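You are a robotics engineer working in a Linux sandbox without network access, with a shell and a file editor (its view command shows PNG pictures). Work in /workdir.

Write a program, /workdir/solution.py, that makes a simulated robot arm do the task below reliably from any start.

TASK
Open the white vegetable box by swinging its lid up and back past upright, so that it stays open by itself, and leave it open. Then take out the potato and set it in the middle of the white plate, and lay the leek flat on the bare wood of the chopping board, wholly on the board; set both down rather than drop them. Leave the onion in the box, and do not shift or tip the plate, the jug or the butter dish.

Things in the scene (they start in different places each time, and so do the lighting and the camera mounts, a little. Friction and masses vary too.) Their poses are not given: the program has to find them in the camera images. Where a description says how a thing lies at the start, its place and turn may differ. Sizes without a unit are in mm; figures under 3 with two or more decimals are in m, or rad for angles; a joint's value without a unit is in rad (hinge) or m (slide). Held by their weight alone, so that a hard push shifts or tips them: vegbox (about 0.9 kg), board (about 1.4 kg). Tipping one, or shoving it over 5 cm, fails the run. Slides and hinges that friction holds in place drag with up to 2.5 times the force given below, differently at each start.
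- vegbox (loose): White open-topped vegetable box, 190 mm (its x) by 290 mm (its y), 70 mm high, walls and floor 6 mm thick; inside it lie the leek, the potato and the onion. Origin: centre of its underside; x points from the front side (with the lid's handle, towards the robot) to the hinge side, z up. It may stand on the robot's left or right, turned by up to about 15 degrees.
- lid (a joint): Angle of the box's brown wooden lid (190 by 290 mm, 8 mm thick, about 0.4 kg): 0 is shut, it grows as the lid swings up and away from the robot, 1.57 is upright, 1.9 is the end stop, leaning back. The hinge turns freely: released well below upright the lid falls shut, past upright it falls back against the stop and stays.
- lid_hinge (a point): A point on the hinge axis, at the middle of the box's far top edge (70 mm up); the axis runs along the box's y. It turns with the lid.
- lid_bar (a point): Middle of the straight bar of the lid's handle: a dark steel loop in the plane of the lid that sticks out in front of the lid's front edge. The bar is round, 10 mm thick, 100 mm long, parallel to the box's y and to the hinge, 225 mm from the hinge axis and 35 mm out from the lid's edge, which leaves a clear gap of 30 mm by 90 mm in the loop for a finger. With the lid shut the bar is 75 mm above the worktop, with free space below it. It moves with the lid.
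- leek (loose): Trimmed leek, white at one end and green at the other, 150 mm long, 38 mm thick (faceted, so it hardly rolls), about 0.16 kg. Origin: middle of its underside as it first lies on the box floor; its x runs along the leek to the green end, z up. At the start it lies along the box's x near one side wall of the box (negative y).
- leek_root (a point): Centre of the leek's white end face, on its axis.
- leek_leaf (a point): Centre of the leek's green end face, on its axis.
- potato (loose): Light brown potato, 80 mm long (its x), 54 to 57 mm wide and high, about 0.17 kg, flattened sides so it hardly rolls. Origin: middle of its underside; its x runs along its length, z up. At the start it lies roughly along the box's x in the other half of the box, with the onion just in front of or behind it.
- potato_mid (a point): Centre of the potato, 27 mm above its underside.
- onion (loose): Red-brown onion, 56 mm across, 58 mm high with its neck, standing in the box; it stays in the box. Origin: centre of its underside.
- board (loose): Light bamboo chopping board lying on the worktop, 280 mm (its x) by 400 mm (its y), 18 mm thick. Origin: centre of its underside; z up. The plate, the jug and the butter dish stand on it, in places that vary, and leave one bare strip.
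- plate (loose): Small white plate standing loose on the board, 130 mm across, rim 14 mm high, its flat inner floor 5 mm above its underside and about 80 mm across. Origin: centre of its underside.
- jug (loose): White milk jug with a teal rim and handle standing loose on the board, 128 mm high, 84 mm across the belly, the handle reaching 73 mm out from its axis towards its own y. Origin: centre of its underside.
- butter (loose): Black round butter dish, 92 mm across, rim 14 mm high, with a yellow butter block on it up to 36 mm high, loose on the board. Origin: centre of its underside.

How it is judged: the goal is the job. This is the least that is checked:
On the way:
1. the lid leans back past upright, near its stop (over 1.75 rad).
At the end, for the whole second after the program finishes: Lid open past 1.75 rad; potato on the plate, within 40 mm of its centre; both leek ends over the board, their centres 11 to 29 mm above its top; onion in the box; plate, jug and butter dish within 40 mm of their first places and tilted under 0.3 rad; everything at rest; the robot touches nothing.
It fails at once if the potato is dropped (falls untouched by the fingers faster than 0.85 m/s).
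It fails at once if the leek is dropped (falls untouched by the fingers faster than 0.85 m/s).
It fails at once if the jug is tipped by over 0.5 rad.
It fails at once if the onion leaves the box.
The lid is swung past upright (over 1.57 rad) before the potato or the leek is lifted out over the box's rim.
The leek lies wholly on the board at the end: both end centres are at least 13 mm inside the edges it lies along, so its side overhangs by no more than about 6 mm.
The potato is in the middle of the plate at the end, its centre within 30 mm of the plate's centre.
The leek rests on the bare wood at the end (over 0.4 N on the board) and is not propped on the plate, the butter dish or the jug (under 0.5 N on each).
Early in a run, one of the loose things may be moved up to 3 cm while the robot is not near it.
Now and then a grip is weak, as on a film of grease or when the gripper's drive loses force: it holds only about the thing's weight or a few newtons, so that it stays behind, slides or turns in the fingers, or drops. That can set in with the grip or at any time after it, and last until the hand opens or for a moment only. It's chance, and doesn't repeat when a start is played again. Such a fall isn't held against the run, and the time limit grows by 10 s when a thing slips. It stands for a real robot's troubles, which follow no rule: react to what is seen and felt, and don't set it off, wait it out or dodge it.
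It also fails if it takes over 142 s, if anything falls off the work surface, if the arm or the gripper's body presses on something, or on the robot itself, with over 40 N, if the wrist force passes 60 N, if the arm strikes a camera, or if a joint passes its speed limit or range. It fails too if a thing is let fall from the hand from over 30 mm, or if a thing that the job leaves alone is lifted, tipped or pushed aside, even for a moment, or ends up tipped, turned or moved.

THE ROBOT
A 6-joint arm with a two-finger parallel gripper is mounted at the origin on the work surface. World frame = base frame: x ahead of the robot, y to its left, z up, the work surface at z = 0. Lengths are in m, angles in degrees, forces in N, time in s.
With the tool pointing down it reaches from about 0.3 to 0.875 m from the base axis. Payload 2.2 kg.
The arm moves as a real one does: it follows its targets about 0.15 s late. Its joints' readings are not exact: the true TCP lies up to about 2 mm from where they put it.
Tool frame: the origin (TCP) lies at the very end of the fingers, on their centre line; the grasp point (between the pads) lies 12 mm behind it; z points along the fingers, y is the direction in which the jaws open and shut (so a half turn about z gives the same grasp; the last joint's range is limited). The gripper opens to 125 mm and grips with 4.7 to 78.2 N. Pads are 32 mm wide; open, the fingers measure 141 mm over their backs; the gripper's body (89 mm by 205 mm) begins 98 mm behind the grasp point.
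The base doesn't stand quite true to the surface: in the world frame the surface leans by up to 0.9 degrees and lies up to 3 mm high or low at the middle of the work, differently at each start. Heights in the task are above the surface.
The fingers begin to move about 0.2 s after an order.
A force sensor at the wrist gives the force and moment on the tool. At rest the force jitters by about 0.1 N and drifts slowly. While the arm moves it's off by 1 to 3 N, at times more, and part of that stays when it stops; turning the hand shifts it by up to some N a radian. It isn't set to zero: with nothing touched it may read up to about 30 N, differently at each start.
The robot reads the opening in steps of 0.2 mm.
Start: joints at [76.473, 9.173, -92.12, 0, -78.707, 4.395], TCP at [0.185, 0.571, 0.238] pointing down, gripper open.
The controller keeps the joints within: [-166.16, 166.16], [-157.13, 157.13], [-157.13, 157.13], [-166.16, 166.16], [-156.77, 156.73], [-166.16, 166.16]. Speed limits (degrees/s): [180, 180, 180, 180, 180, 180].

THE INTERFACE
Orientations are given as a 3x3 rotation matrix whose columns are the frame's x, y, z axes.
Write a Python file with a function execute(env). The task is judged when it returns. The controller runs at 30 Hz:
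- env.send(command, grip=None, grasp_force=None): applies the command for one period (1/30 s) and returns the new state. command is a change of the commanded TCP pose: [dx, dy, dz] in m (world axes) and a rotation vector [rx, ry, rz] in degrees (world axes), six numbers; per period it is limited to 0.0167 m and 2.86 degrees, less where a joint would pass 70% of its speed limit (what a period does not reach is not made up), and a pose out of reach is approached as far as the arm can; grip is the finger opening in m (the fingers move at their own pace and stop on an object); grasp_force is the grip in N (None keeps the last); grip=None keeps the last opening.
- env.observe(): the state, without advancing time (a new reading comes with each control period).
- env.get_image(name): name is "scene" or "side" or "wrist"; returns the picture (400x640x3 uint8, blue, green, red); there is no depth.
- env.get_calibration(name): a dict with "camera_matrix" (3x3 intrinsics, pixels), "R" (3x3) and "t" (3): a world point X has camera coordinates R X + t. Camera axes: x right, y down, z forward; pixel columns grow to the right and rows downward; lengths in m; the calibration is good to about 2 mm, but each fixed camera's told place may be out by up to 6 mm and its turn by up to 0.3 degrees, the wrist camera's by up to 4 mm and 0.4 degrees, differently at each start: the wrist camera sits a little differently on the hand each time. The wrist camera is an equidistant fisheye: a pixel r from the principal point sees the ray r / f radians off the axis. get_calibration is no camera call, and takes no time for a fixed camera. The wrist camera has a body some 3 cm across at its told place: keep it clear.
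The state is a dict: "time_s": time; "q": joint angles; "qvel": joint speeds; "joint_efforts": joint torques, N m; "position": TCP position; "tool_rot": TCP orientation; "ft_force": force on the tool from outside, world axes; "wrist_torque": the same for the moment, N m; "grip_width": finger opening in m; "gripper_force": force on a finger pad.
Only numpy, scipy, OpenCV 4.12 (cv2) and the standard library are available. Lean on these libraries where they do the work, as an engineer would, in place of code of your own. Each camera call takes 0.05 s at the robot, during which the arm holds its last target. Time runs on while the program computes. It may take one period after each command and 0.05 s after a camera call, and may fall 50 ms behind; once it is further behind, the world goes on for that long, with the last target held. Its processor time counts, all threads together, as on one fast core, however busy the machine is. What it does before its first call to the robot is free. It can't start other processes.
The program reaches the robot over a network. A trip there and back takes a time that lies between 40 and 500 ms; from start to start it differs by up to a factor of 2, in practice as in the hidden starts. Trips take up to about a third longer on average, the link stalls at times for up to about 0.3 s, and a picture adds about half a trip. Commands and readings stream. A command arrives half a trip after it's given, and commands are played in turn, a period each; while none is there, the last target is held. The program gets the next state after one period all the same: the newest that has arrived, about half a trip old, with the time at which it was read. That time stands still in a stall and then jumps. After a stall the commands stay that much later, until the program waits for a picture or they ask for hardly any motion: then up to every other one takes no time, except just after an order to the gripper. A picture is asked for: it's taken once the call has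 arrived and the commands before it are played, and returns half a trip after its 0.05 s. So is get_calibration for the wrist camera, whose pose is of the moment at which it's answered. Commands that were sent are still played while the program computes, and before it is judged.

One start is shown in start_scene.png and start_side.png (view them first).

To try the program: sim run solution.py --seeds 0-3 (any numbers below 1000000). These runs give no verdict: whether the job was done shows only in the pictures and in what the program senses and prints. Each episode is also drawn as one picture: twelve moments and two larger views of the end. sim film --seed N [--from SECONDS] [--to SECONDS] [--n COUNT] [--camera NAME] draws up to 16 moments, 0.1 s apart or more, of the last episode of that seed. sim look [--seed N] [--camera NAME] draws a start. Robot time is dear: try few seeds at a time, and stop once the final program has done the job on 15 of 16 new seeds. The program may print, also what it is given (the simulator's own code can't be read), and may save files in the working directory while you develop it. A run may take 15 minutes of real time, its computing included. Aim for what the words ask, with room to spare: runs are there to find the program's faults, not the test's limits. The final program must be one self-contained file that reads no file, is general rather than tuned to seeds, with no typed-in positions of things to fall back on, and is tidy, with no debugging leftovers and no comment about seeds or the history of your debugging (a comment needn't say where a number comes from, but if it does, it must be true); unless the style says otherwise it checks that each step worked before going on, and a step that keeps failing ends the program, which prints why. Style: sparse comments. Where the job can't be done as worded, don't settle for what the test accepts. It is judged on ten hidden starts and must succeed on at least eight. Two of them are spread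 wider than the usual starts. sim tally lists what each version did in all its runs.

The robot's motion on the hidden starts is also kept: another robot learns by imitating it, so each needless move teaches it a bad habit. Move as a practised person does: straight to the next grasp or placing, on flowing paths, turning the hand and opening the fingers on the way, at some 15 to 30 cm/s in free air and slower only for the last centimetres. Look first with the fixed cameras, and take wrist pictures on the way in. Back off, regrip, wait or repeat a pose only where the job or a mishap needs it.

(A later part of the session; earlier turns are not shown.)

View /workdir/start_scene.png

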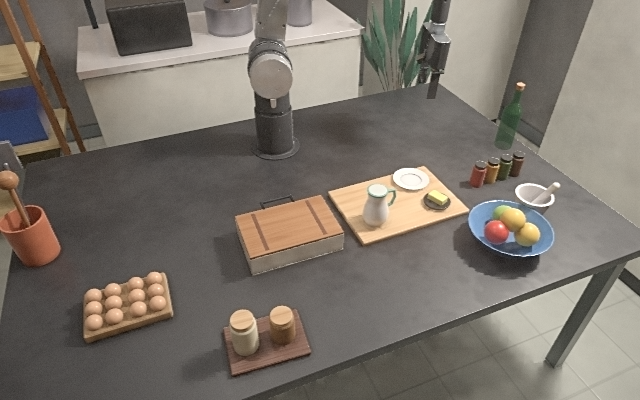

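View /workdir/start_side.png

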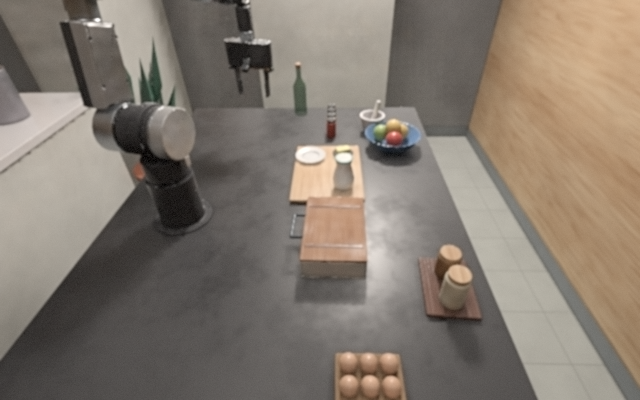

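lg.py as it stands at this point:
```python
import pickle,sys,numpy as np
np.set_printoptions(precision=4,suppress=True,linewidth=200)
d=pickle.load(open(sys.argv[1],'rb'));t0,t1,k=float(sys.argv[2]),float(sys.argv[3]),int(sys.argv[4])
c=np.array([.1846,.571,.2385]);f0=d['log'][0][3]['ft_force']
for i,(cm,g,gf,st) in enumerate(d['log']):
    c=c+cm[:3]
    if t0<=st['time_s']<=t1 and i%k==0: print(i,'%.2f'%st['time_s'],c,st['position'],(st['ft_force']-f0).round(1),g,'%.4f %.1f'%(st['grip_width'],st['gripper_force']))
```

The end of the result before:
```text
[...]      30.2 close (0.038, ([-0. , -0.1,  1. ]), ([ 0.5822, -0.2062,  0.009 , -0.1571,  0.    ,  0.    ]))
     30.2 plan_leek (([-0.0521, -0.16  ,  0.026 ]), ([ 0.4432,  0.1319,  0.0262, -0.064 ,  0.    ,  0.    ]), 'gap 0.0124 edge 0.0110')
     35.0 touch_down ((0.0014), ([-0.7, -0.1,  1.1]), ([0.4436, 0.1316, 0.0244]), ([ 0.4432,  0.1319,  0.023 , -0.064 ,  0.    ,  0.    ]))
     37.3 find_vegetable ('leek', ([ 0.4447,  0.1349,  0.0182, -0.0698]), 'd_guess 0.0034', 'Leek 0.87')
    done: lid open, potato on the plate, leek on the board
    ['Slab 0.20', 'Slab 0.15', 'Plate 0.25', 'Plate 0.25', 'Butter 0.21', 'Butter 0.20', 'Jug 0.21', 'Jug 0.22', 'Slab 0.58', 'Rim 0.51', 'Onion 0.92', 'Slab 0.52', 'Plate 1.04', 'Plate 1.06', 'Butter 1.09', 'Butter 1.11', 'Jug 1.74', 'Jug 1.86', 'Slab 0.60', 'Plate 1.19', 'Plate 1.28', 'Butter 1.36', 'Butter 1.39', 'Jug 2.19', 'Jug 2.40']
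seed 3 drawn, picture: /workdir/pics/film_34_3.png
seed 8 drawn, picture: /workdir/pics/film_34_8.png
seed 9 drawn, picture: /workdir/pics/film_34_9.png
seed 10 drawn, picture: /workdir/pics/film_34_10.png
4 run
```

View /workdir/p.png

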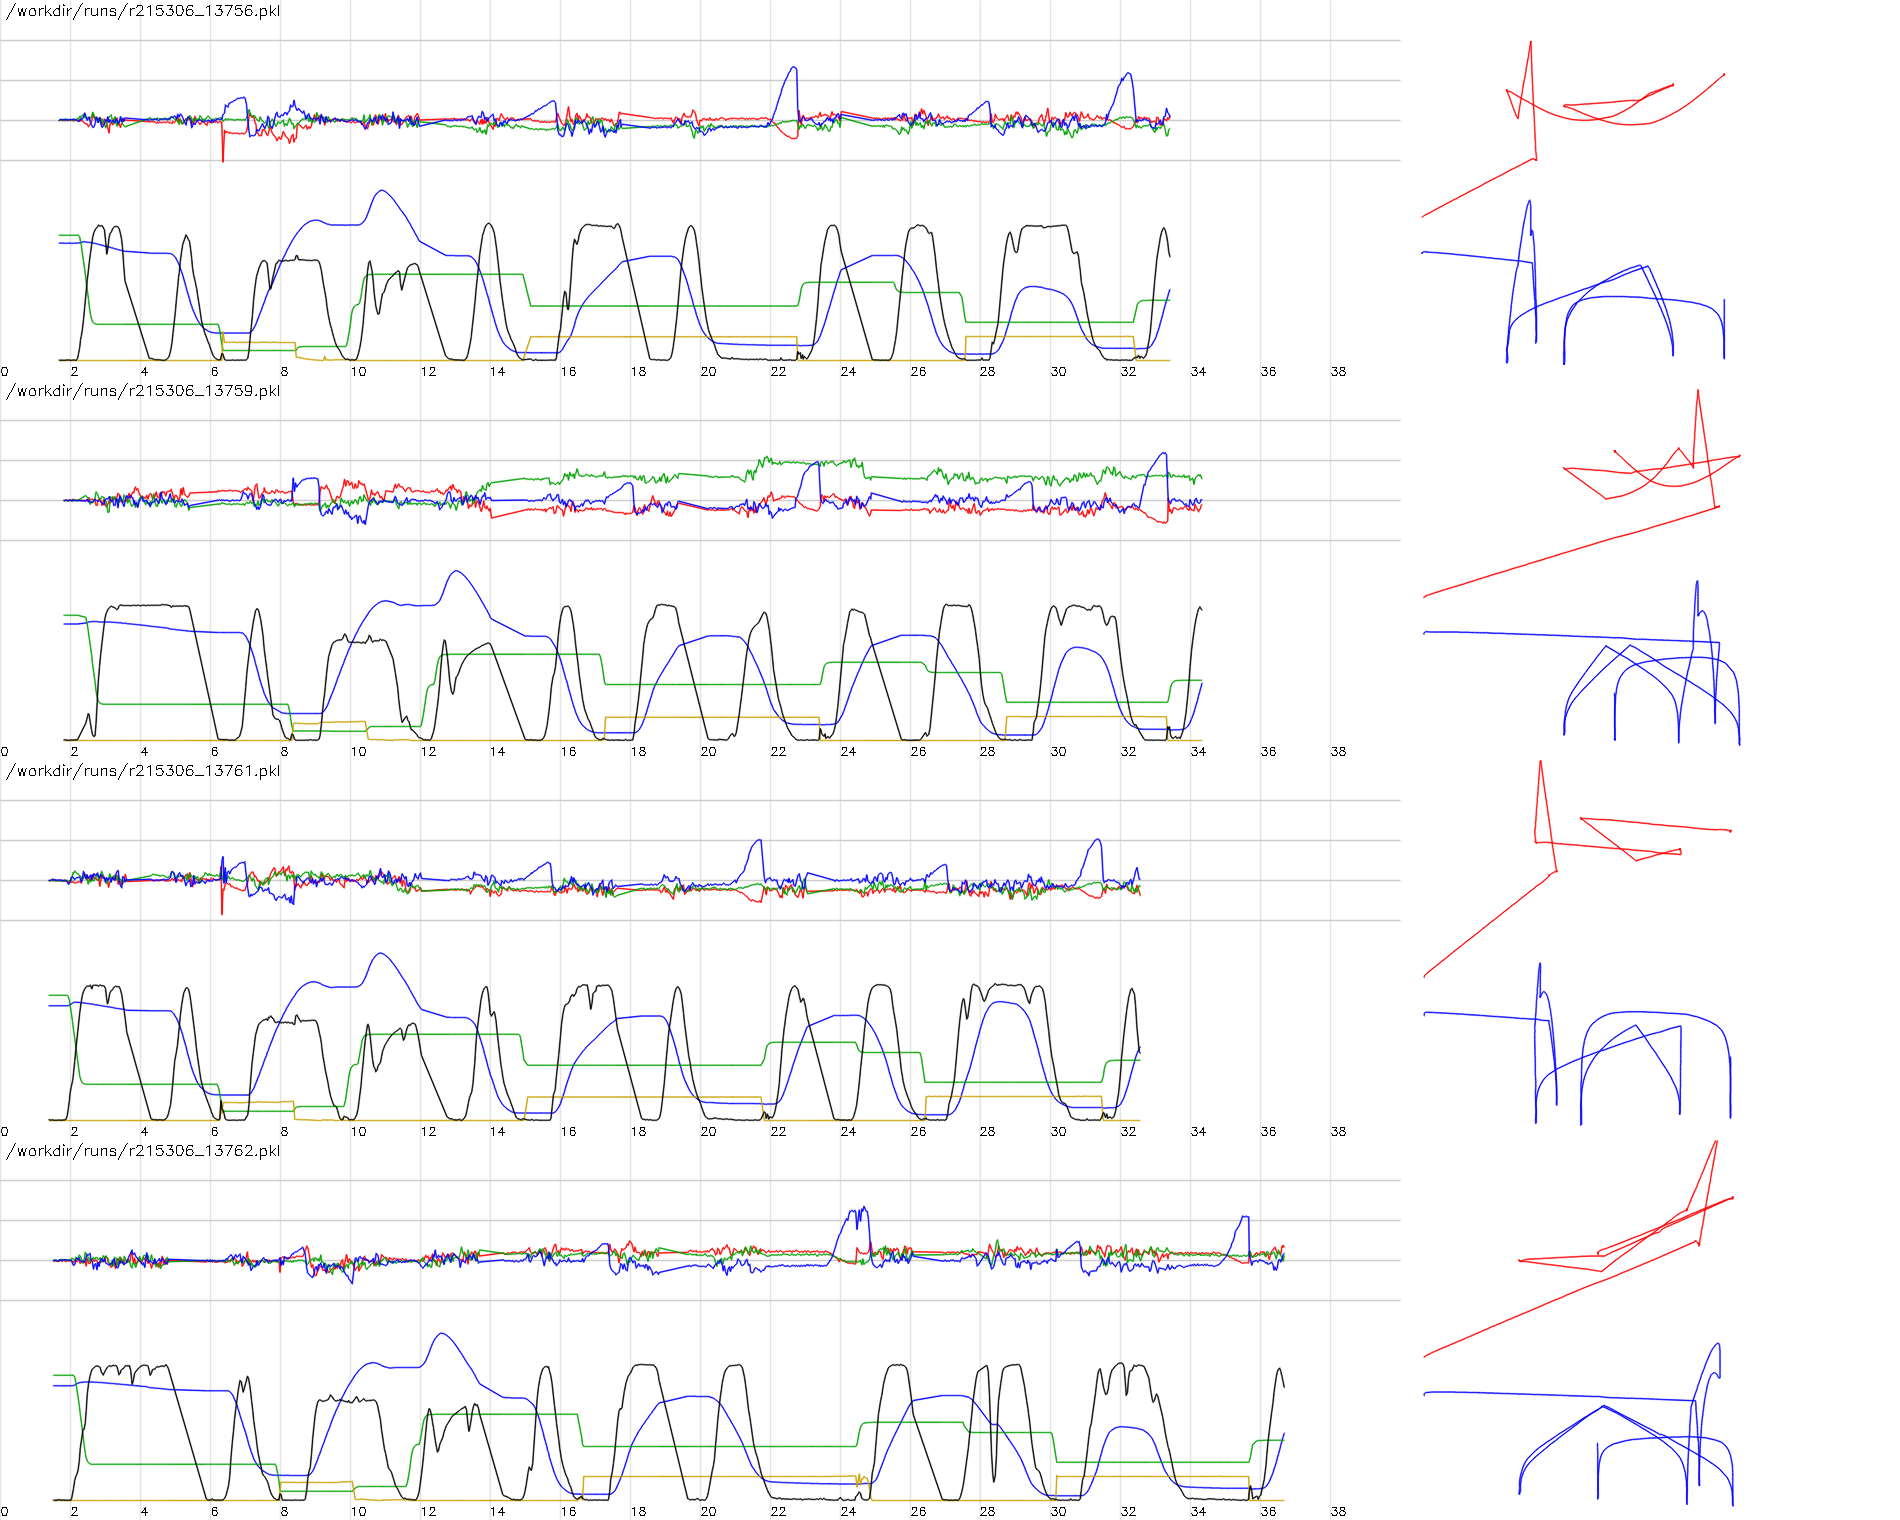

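```bash
cd /workdir; sim film --seed 10 --from 23.9 --to 25.0 --n 12 --camera wrist; python3 lg.py runs/r215306_13762.pkl 23.5 25 1 | cut -c1-110; grep plan_potato last.txt | tail -1
```

```text
picture: /workdir/pics/part_1_10.png
593 23.52 [0.4244 0.3273 0.0318] [0.4244 0.3272 0.0333] [ 2.   1.5 -1.4] 0.0 0.0540 8.0
594 23.53 [0.4244 0.3273 0.0317] [0.4244 0.3272 0.0332] [ 2.   1.5 -1.3] 0.0 0.0540 8.0
595 23.53 [0.4244 0.3273 0.0316] [0.4244 0.3272 0.0332] [ 2.   1.5 -1.3] 0.0 0.0540 8.0
596 23.57 [0.4244 0.3273 0.0315] [0.4244 0.3272 0.0332] [ 2.4  1.4 -1.3] 0.0 0.0540 8.0
597 23.60 [0.4244 0.3273 0.0314] [0.4244 0.3272 0.0331] [ 2.2  1.6 -1.3] 0.0 0.0540 8.0
598 23.63 [0.4244 0.3273 0.0312] [0.4244 0.3272 0.0331] [ 2.1  1.5 -1. ] 0.0 0.0540 8.0
599 23.74 [0.4244 0.3273 0.0311] [0.4244 0.3272 0.033 ] [1.6 1.3 0.4] 0.0 0.0540 8.0
600 23.77 [0.4244 0.3273 0.031 ] [0.4244 0.3272 0.033 ] [1.4 1.2 1.1] 0.0 0.0540 8.0
601 23.81 [0.4244 0.3273 0.0309] [0.4244 0.3272 0.033 ] [1.1 1.  2. ] 0.0 0.0540 8.0
602 23.84 [0.4244 0.3273 0.0308] [0.4244 0.3272 0.033 ] [1.  0.9 2.8] 0.0 0.0540 8.0
603 23.88 [0.4244 0.3273 0.0314] [0.4244 0.3272 0.033 ] [0.7 0.8 3.8] 0.078 0.0540 8.0
604 23.90 [0.4244 0.3273 0.032 ] [0.4244 0.3272 0.033 ] [0.5 0.8 4.6] 0.078 0.0540 8.0
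605 23.93 [0.4244 0.3273 0.0327] [0.4244 0.3272 0.033 ] [0.2 0.5 5.5] 0.078 0.0540 8.0
606 23.97 [0.4244 0.3273 0.0327] [0.4244 0.3272 0.033 ] [-0.3  0.4  6.4] 0.078 0.0540 8.0
607 24.00 [0.4244 0.3273 0.0327] [0.4247 0.3273 0.033 ] [0.4 0.4 6.8] 0.078 0.0540 8.0
608 24.04 [0.4244 0.3273 0.0327] [0.4248 0.3274 0.033 ] [0.1 0.1 7.7] 0.078 0.0540 8.0
609 24.07 [0.4244 0.3273 0.0327] [0.4248 0.3274 0.033 ] [-0.2 -0.1  8.5] 0.078 0.0540 8.0
610 24.11 [0.4244 0.3273 0.0327] [0.4248 0.3274 0.033 ] [-0.   0.1  9. ] 0.078 0.0540 8.0
611 24.14 [0.4244 0.3273 0.0327] [0.4248 0.3274 0.033 ] [-0.4 -0.2  9.7] 0.078 0.0540 8.0
612 24.18 [0.4244 0.3273 0.0327] [0.4248 0.3274 0.033 ] [-0.4 -0.4 10.4] 0.078 0.0540 8.0
613 24.21 [0.4244 0.3273 0.0327] [0.4249 0.3275 0.0329] [-0.7 -0.3 10.1] 0.078 0.0540 8.0
614 24.24 [0.4244 0.3273 0.0327] [0.4249 0.3275 0.0329] [-0.6 -0.3 11.2] 0.078 0.0540 8.1
615 24.27 [0.4244 0.3273 0.033 ] [0.4249 0.3275 0.0329] [-0.6 -0.3 12.3] 0.078 0.0540 8.1
616 24.29 [0.4244 0.3273 0.0336] [0.4249 0.3275 0.0329] [-0.8 -0.4 12.2] 0.078 0.0540 8.1
617 24.32 [0.4244 0.3273 0.0348] [0.4249 0.3275 0.0329] [-0.7 -0.3 12.4] 0.078 0.0540 8.1
618 24.36 [0.4244 0.3273 0.0367] [0.4249 0.3274 0.0329] [-0.7 -0.3 12.3] 0.078 0.0540 8.1
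619 24.38 [0.4244 0.3273 0.0394] [0.4249 0.3275 0.0329] [-0.8 -0.4 12.2] 0.078 0.0540 8.1
620 24.41 [0.4244 0.3272 0.0428] [0.4249 0.3275 0.0329] [-0.9 -0.4 12.6] 0.078 0.0540 8.1
621 24.44 [0.4244 0.3271 0.0471] [0.4249 0.3275 0.0329] [-0.8 -0.2 12.1] 0.078 0.0540 8.1
622 24.48 [0.4244 0.3267 0.0521] [0.4253 0.3275 0.0326] [ 3.2 -0.6  7.7] 0.078 0.0559 4.5
623 24.54 [0.4245 0.3258 0.0578] [0.4254 0.3271 0.0327] [ 2.1 -0.2 12.6] 0.078 0.0684 8.8
624 24.57 [0.4245 0.3243 0.0639] [0.4257 0.3277 0.0332] [ 1.7 -0.   9.8] 0.078 0.0731 5.2
625 24.61 [0.4247 0.3217 0.07  ] [0.4258 0.3277 0.0334] [ 1.9 -1.1 12.8] 0.078 0.0755 7.2
626 24.64 [0.4249 0.318  0.0761] [0.4259 0.3278 0.0335] [ 1.6  0.4 12.3] 0.078 0.0766 7.2
627 24.68 [0.4252 0.3131 0.082 ] [0.4259 0.3277 0.0335] [ 1.6 -1.  13.6] 0.078 0.0772 8.0
628 24.71 [0.4255 0.3072 0.0878] [0.4259 0.3277 0.0335] [ 1.8 -0.6 12.8] 0.078 0.0774 7.6
629 24.74 [0.4258 0.3005 0.0935] [0.4259 0.3278 0.0336] [ 1.7 -0.5 12.3] 0.078 0.0776 7.4
630 24.77 [0.4262 0.2934 0.0989] [0.4259 0.3277 0.0336] [ 1.8 -0.5 12.3] 0.078 0.0776 7.4
631 24.80 [0.4266 0.2861 0.1042] [0.4259 0.3278 0.0336] [ 2.  -0.1 10.1] 0.078 0.0778 5.9
632 24.83 [0.427  0.2788 0.1093] [0.4259 0.3278 0.0337] [3.  0.4 6.8] 0.078 0.0778 4.1
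633 24.87 [0.4275 0.2713 0.1143] [0.4258 0.3278 0.0339] [4.6 1.7 1.7] 0.078 0.0778 1.1
634 24.91 [0.4279 0.2638 0.1192] [0.4244 0.327  0.0345] [ 2.2  2.  -0.4] 0.078 0.0780 0.0
635 24.94 [0.4283 0.2562 0.1241] [0.423  0.3258 0.0356] [ 1.2  1.  -1.1] 0.078 0.0780 0.0
636 24.98 [0.4287 0.2486 0.1289] [0.4223 0.3251 0.0376] [ 2.   1.3 -1.3] 0.078 0.0780 0.0
637 24.99 [0.4291 0.241  0.1336] [0.4221 0.3249 0.0389] [ 2.   1.  -1.6] 0.078 0.0780 0.0
     19.6 plan_potato (([ 0.4247,  0.327 ,  0.0362, -0.301 ,  0.0024,  0.0008]), 'gap 0.0504')
```

View /workdir/pics/part_1_10.png

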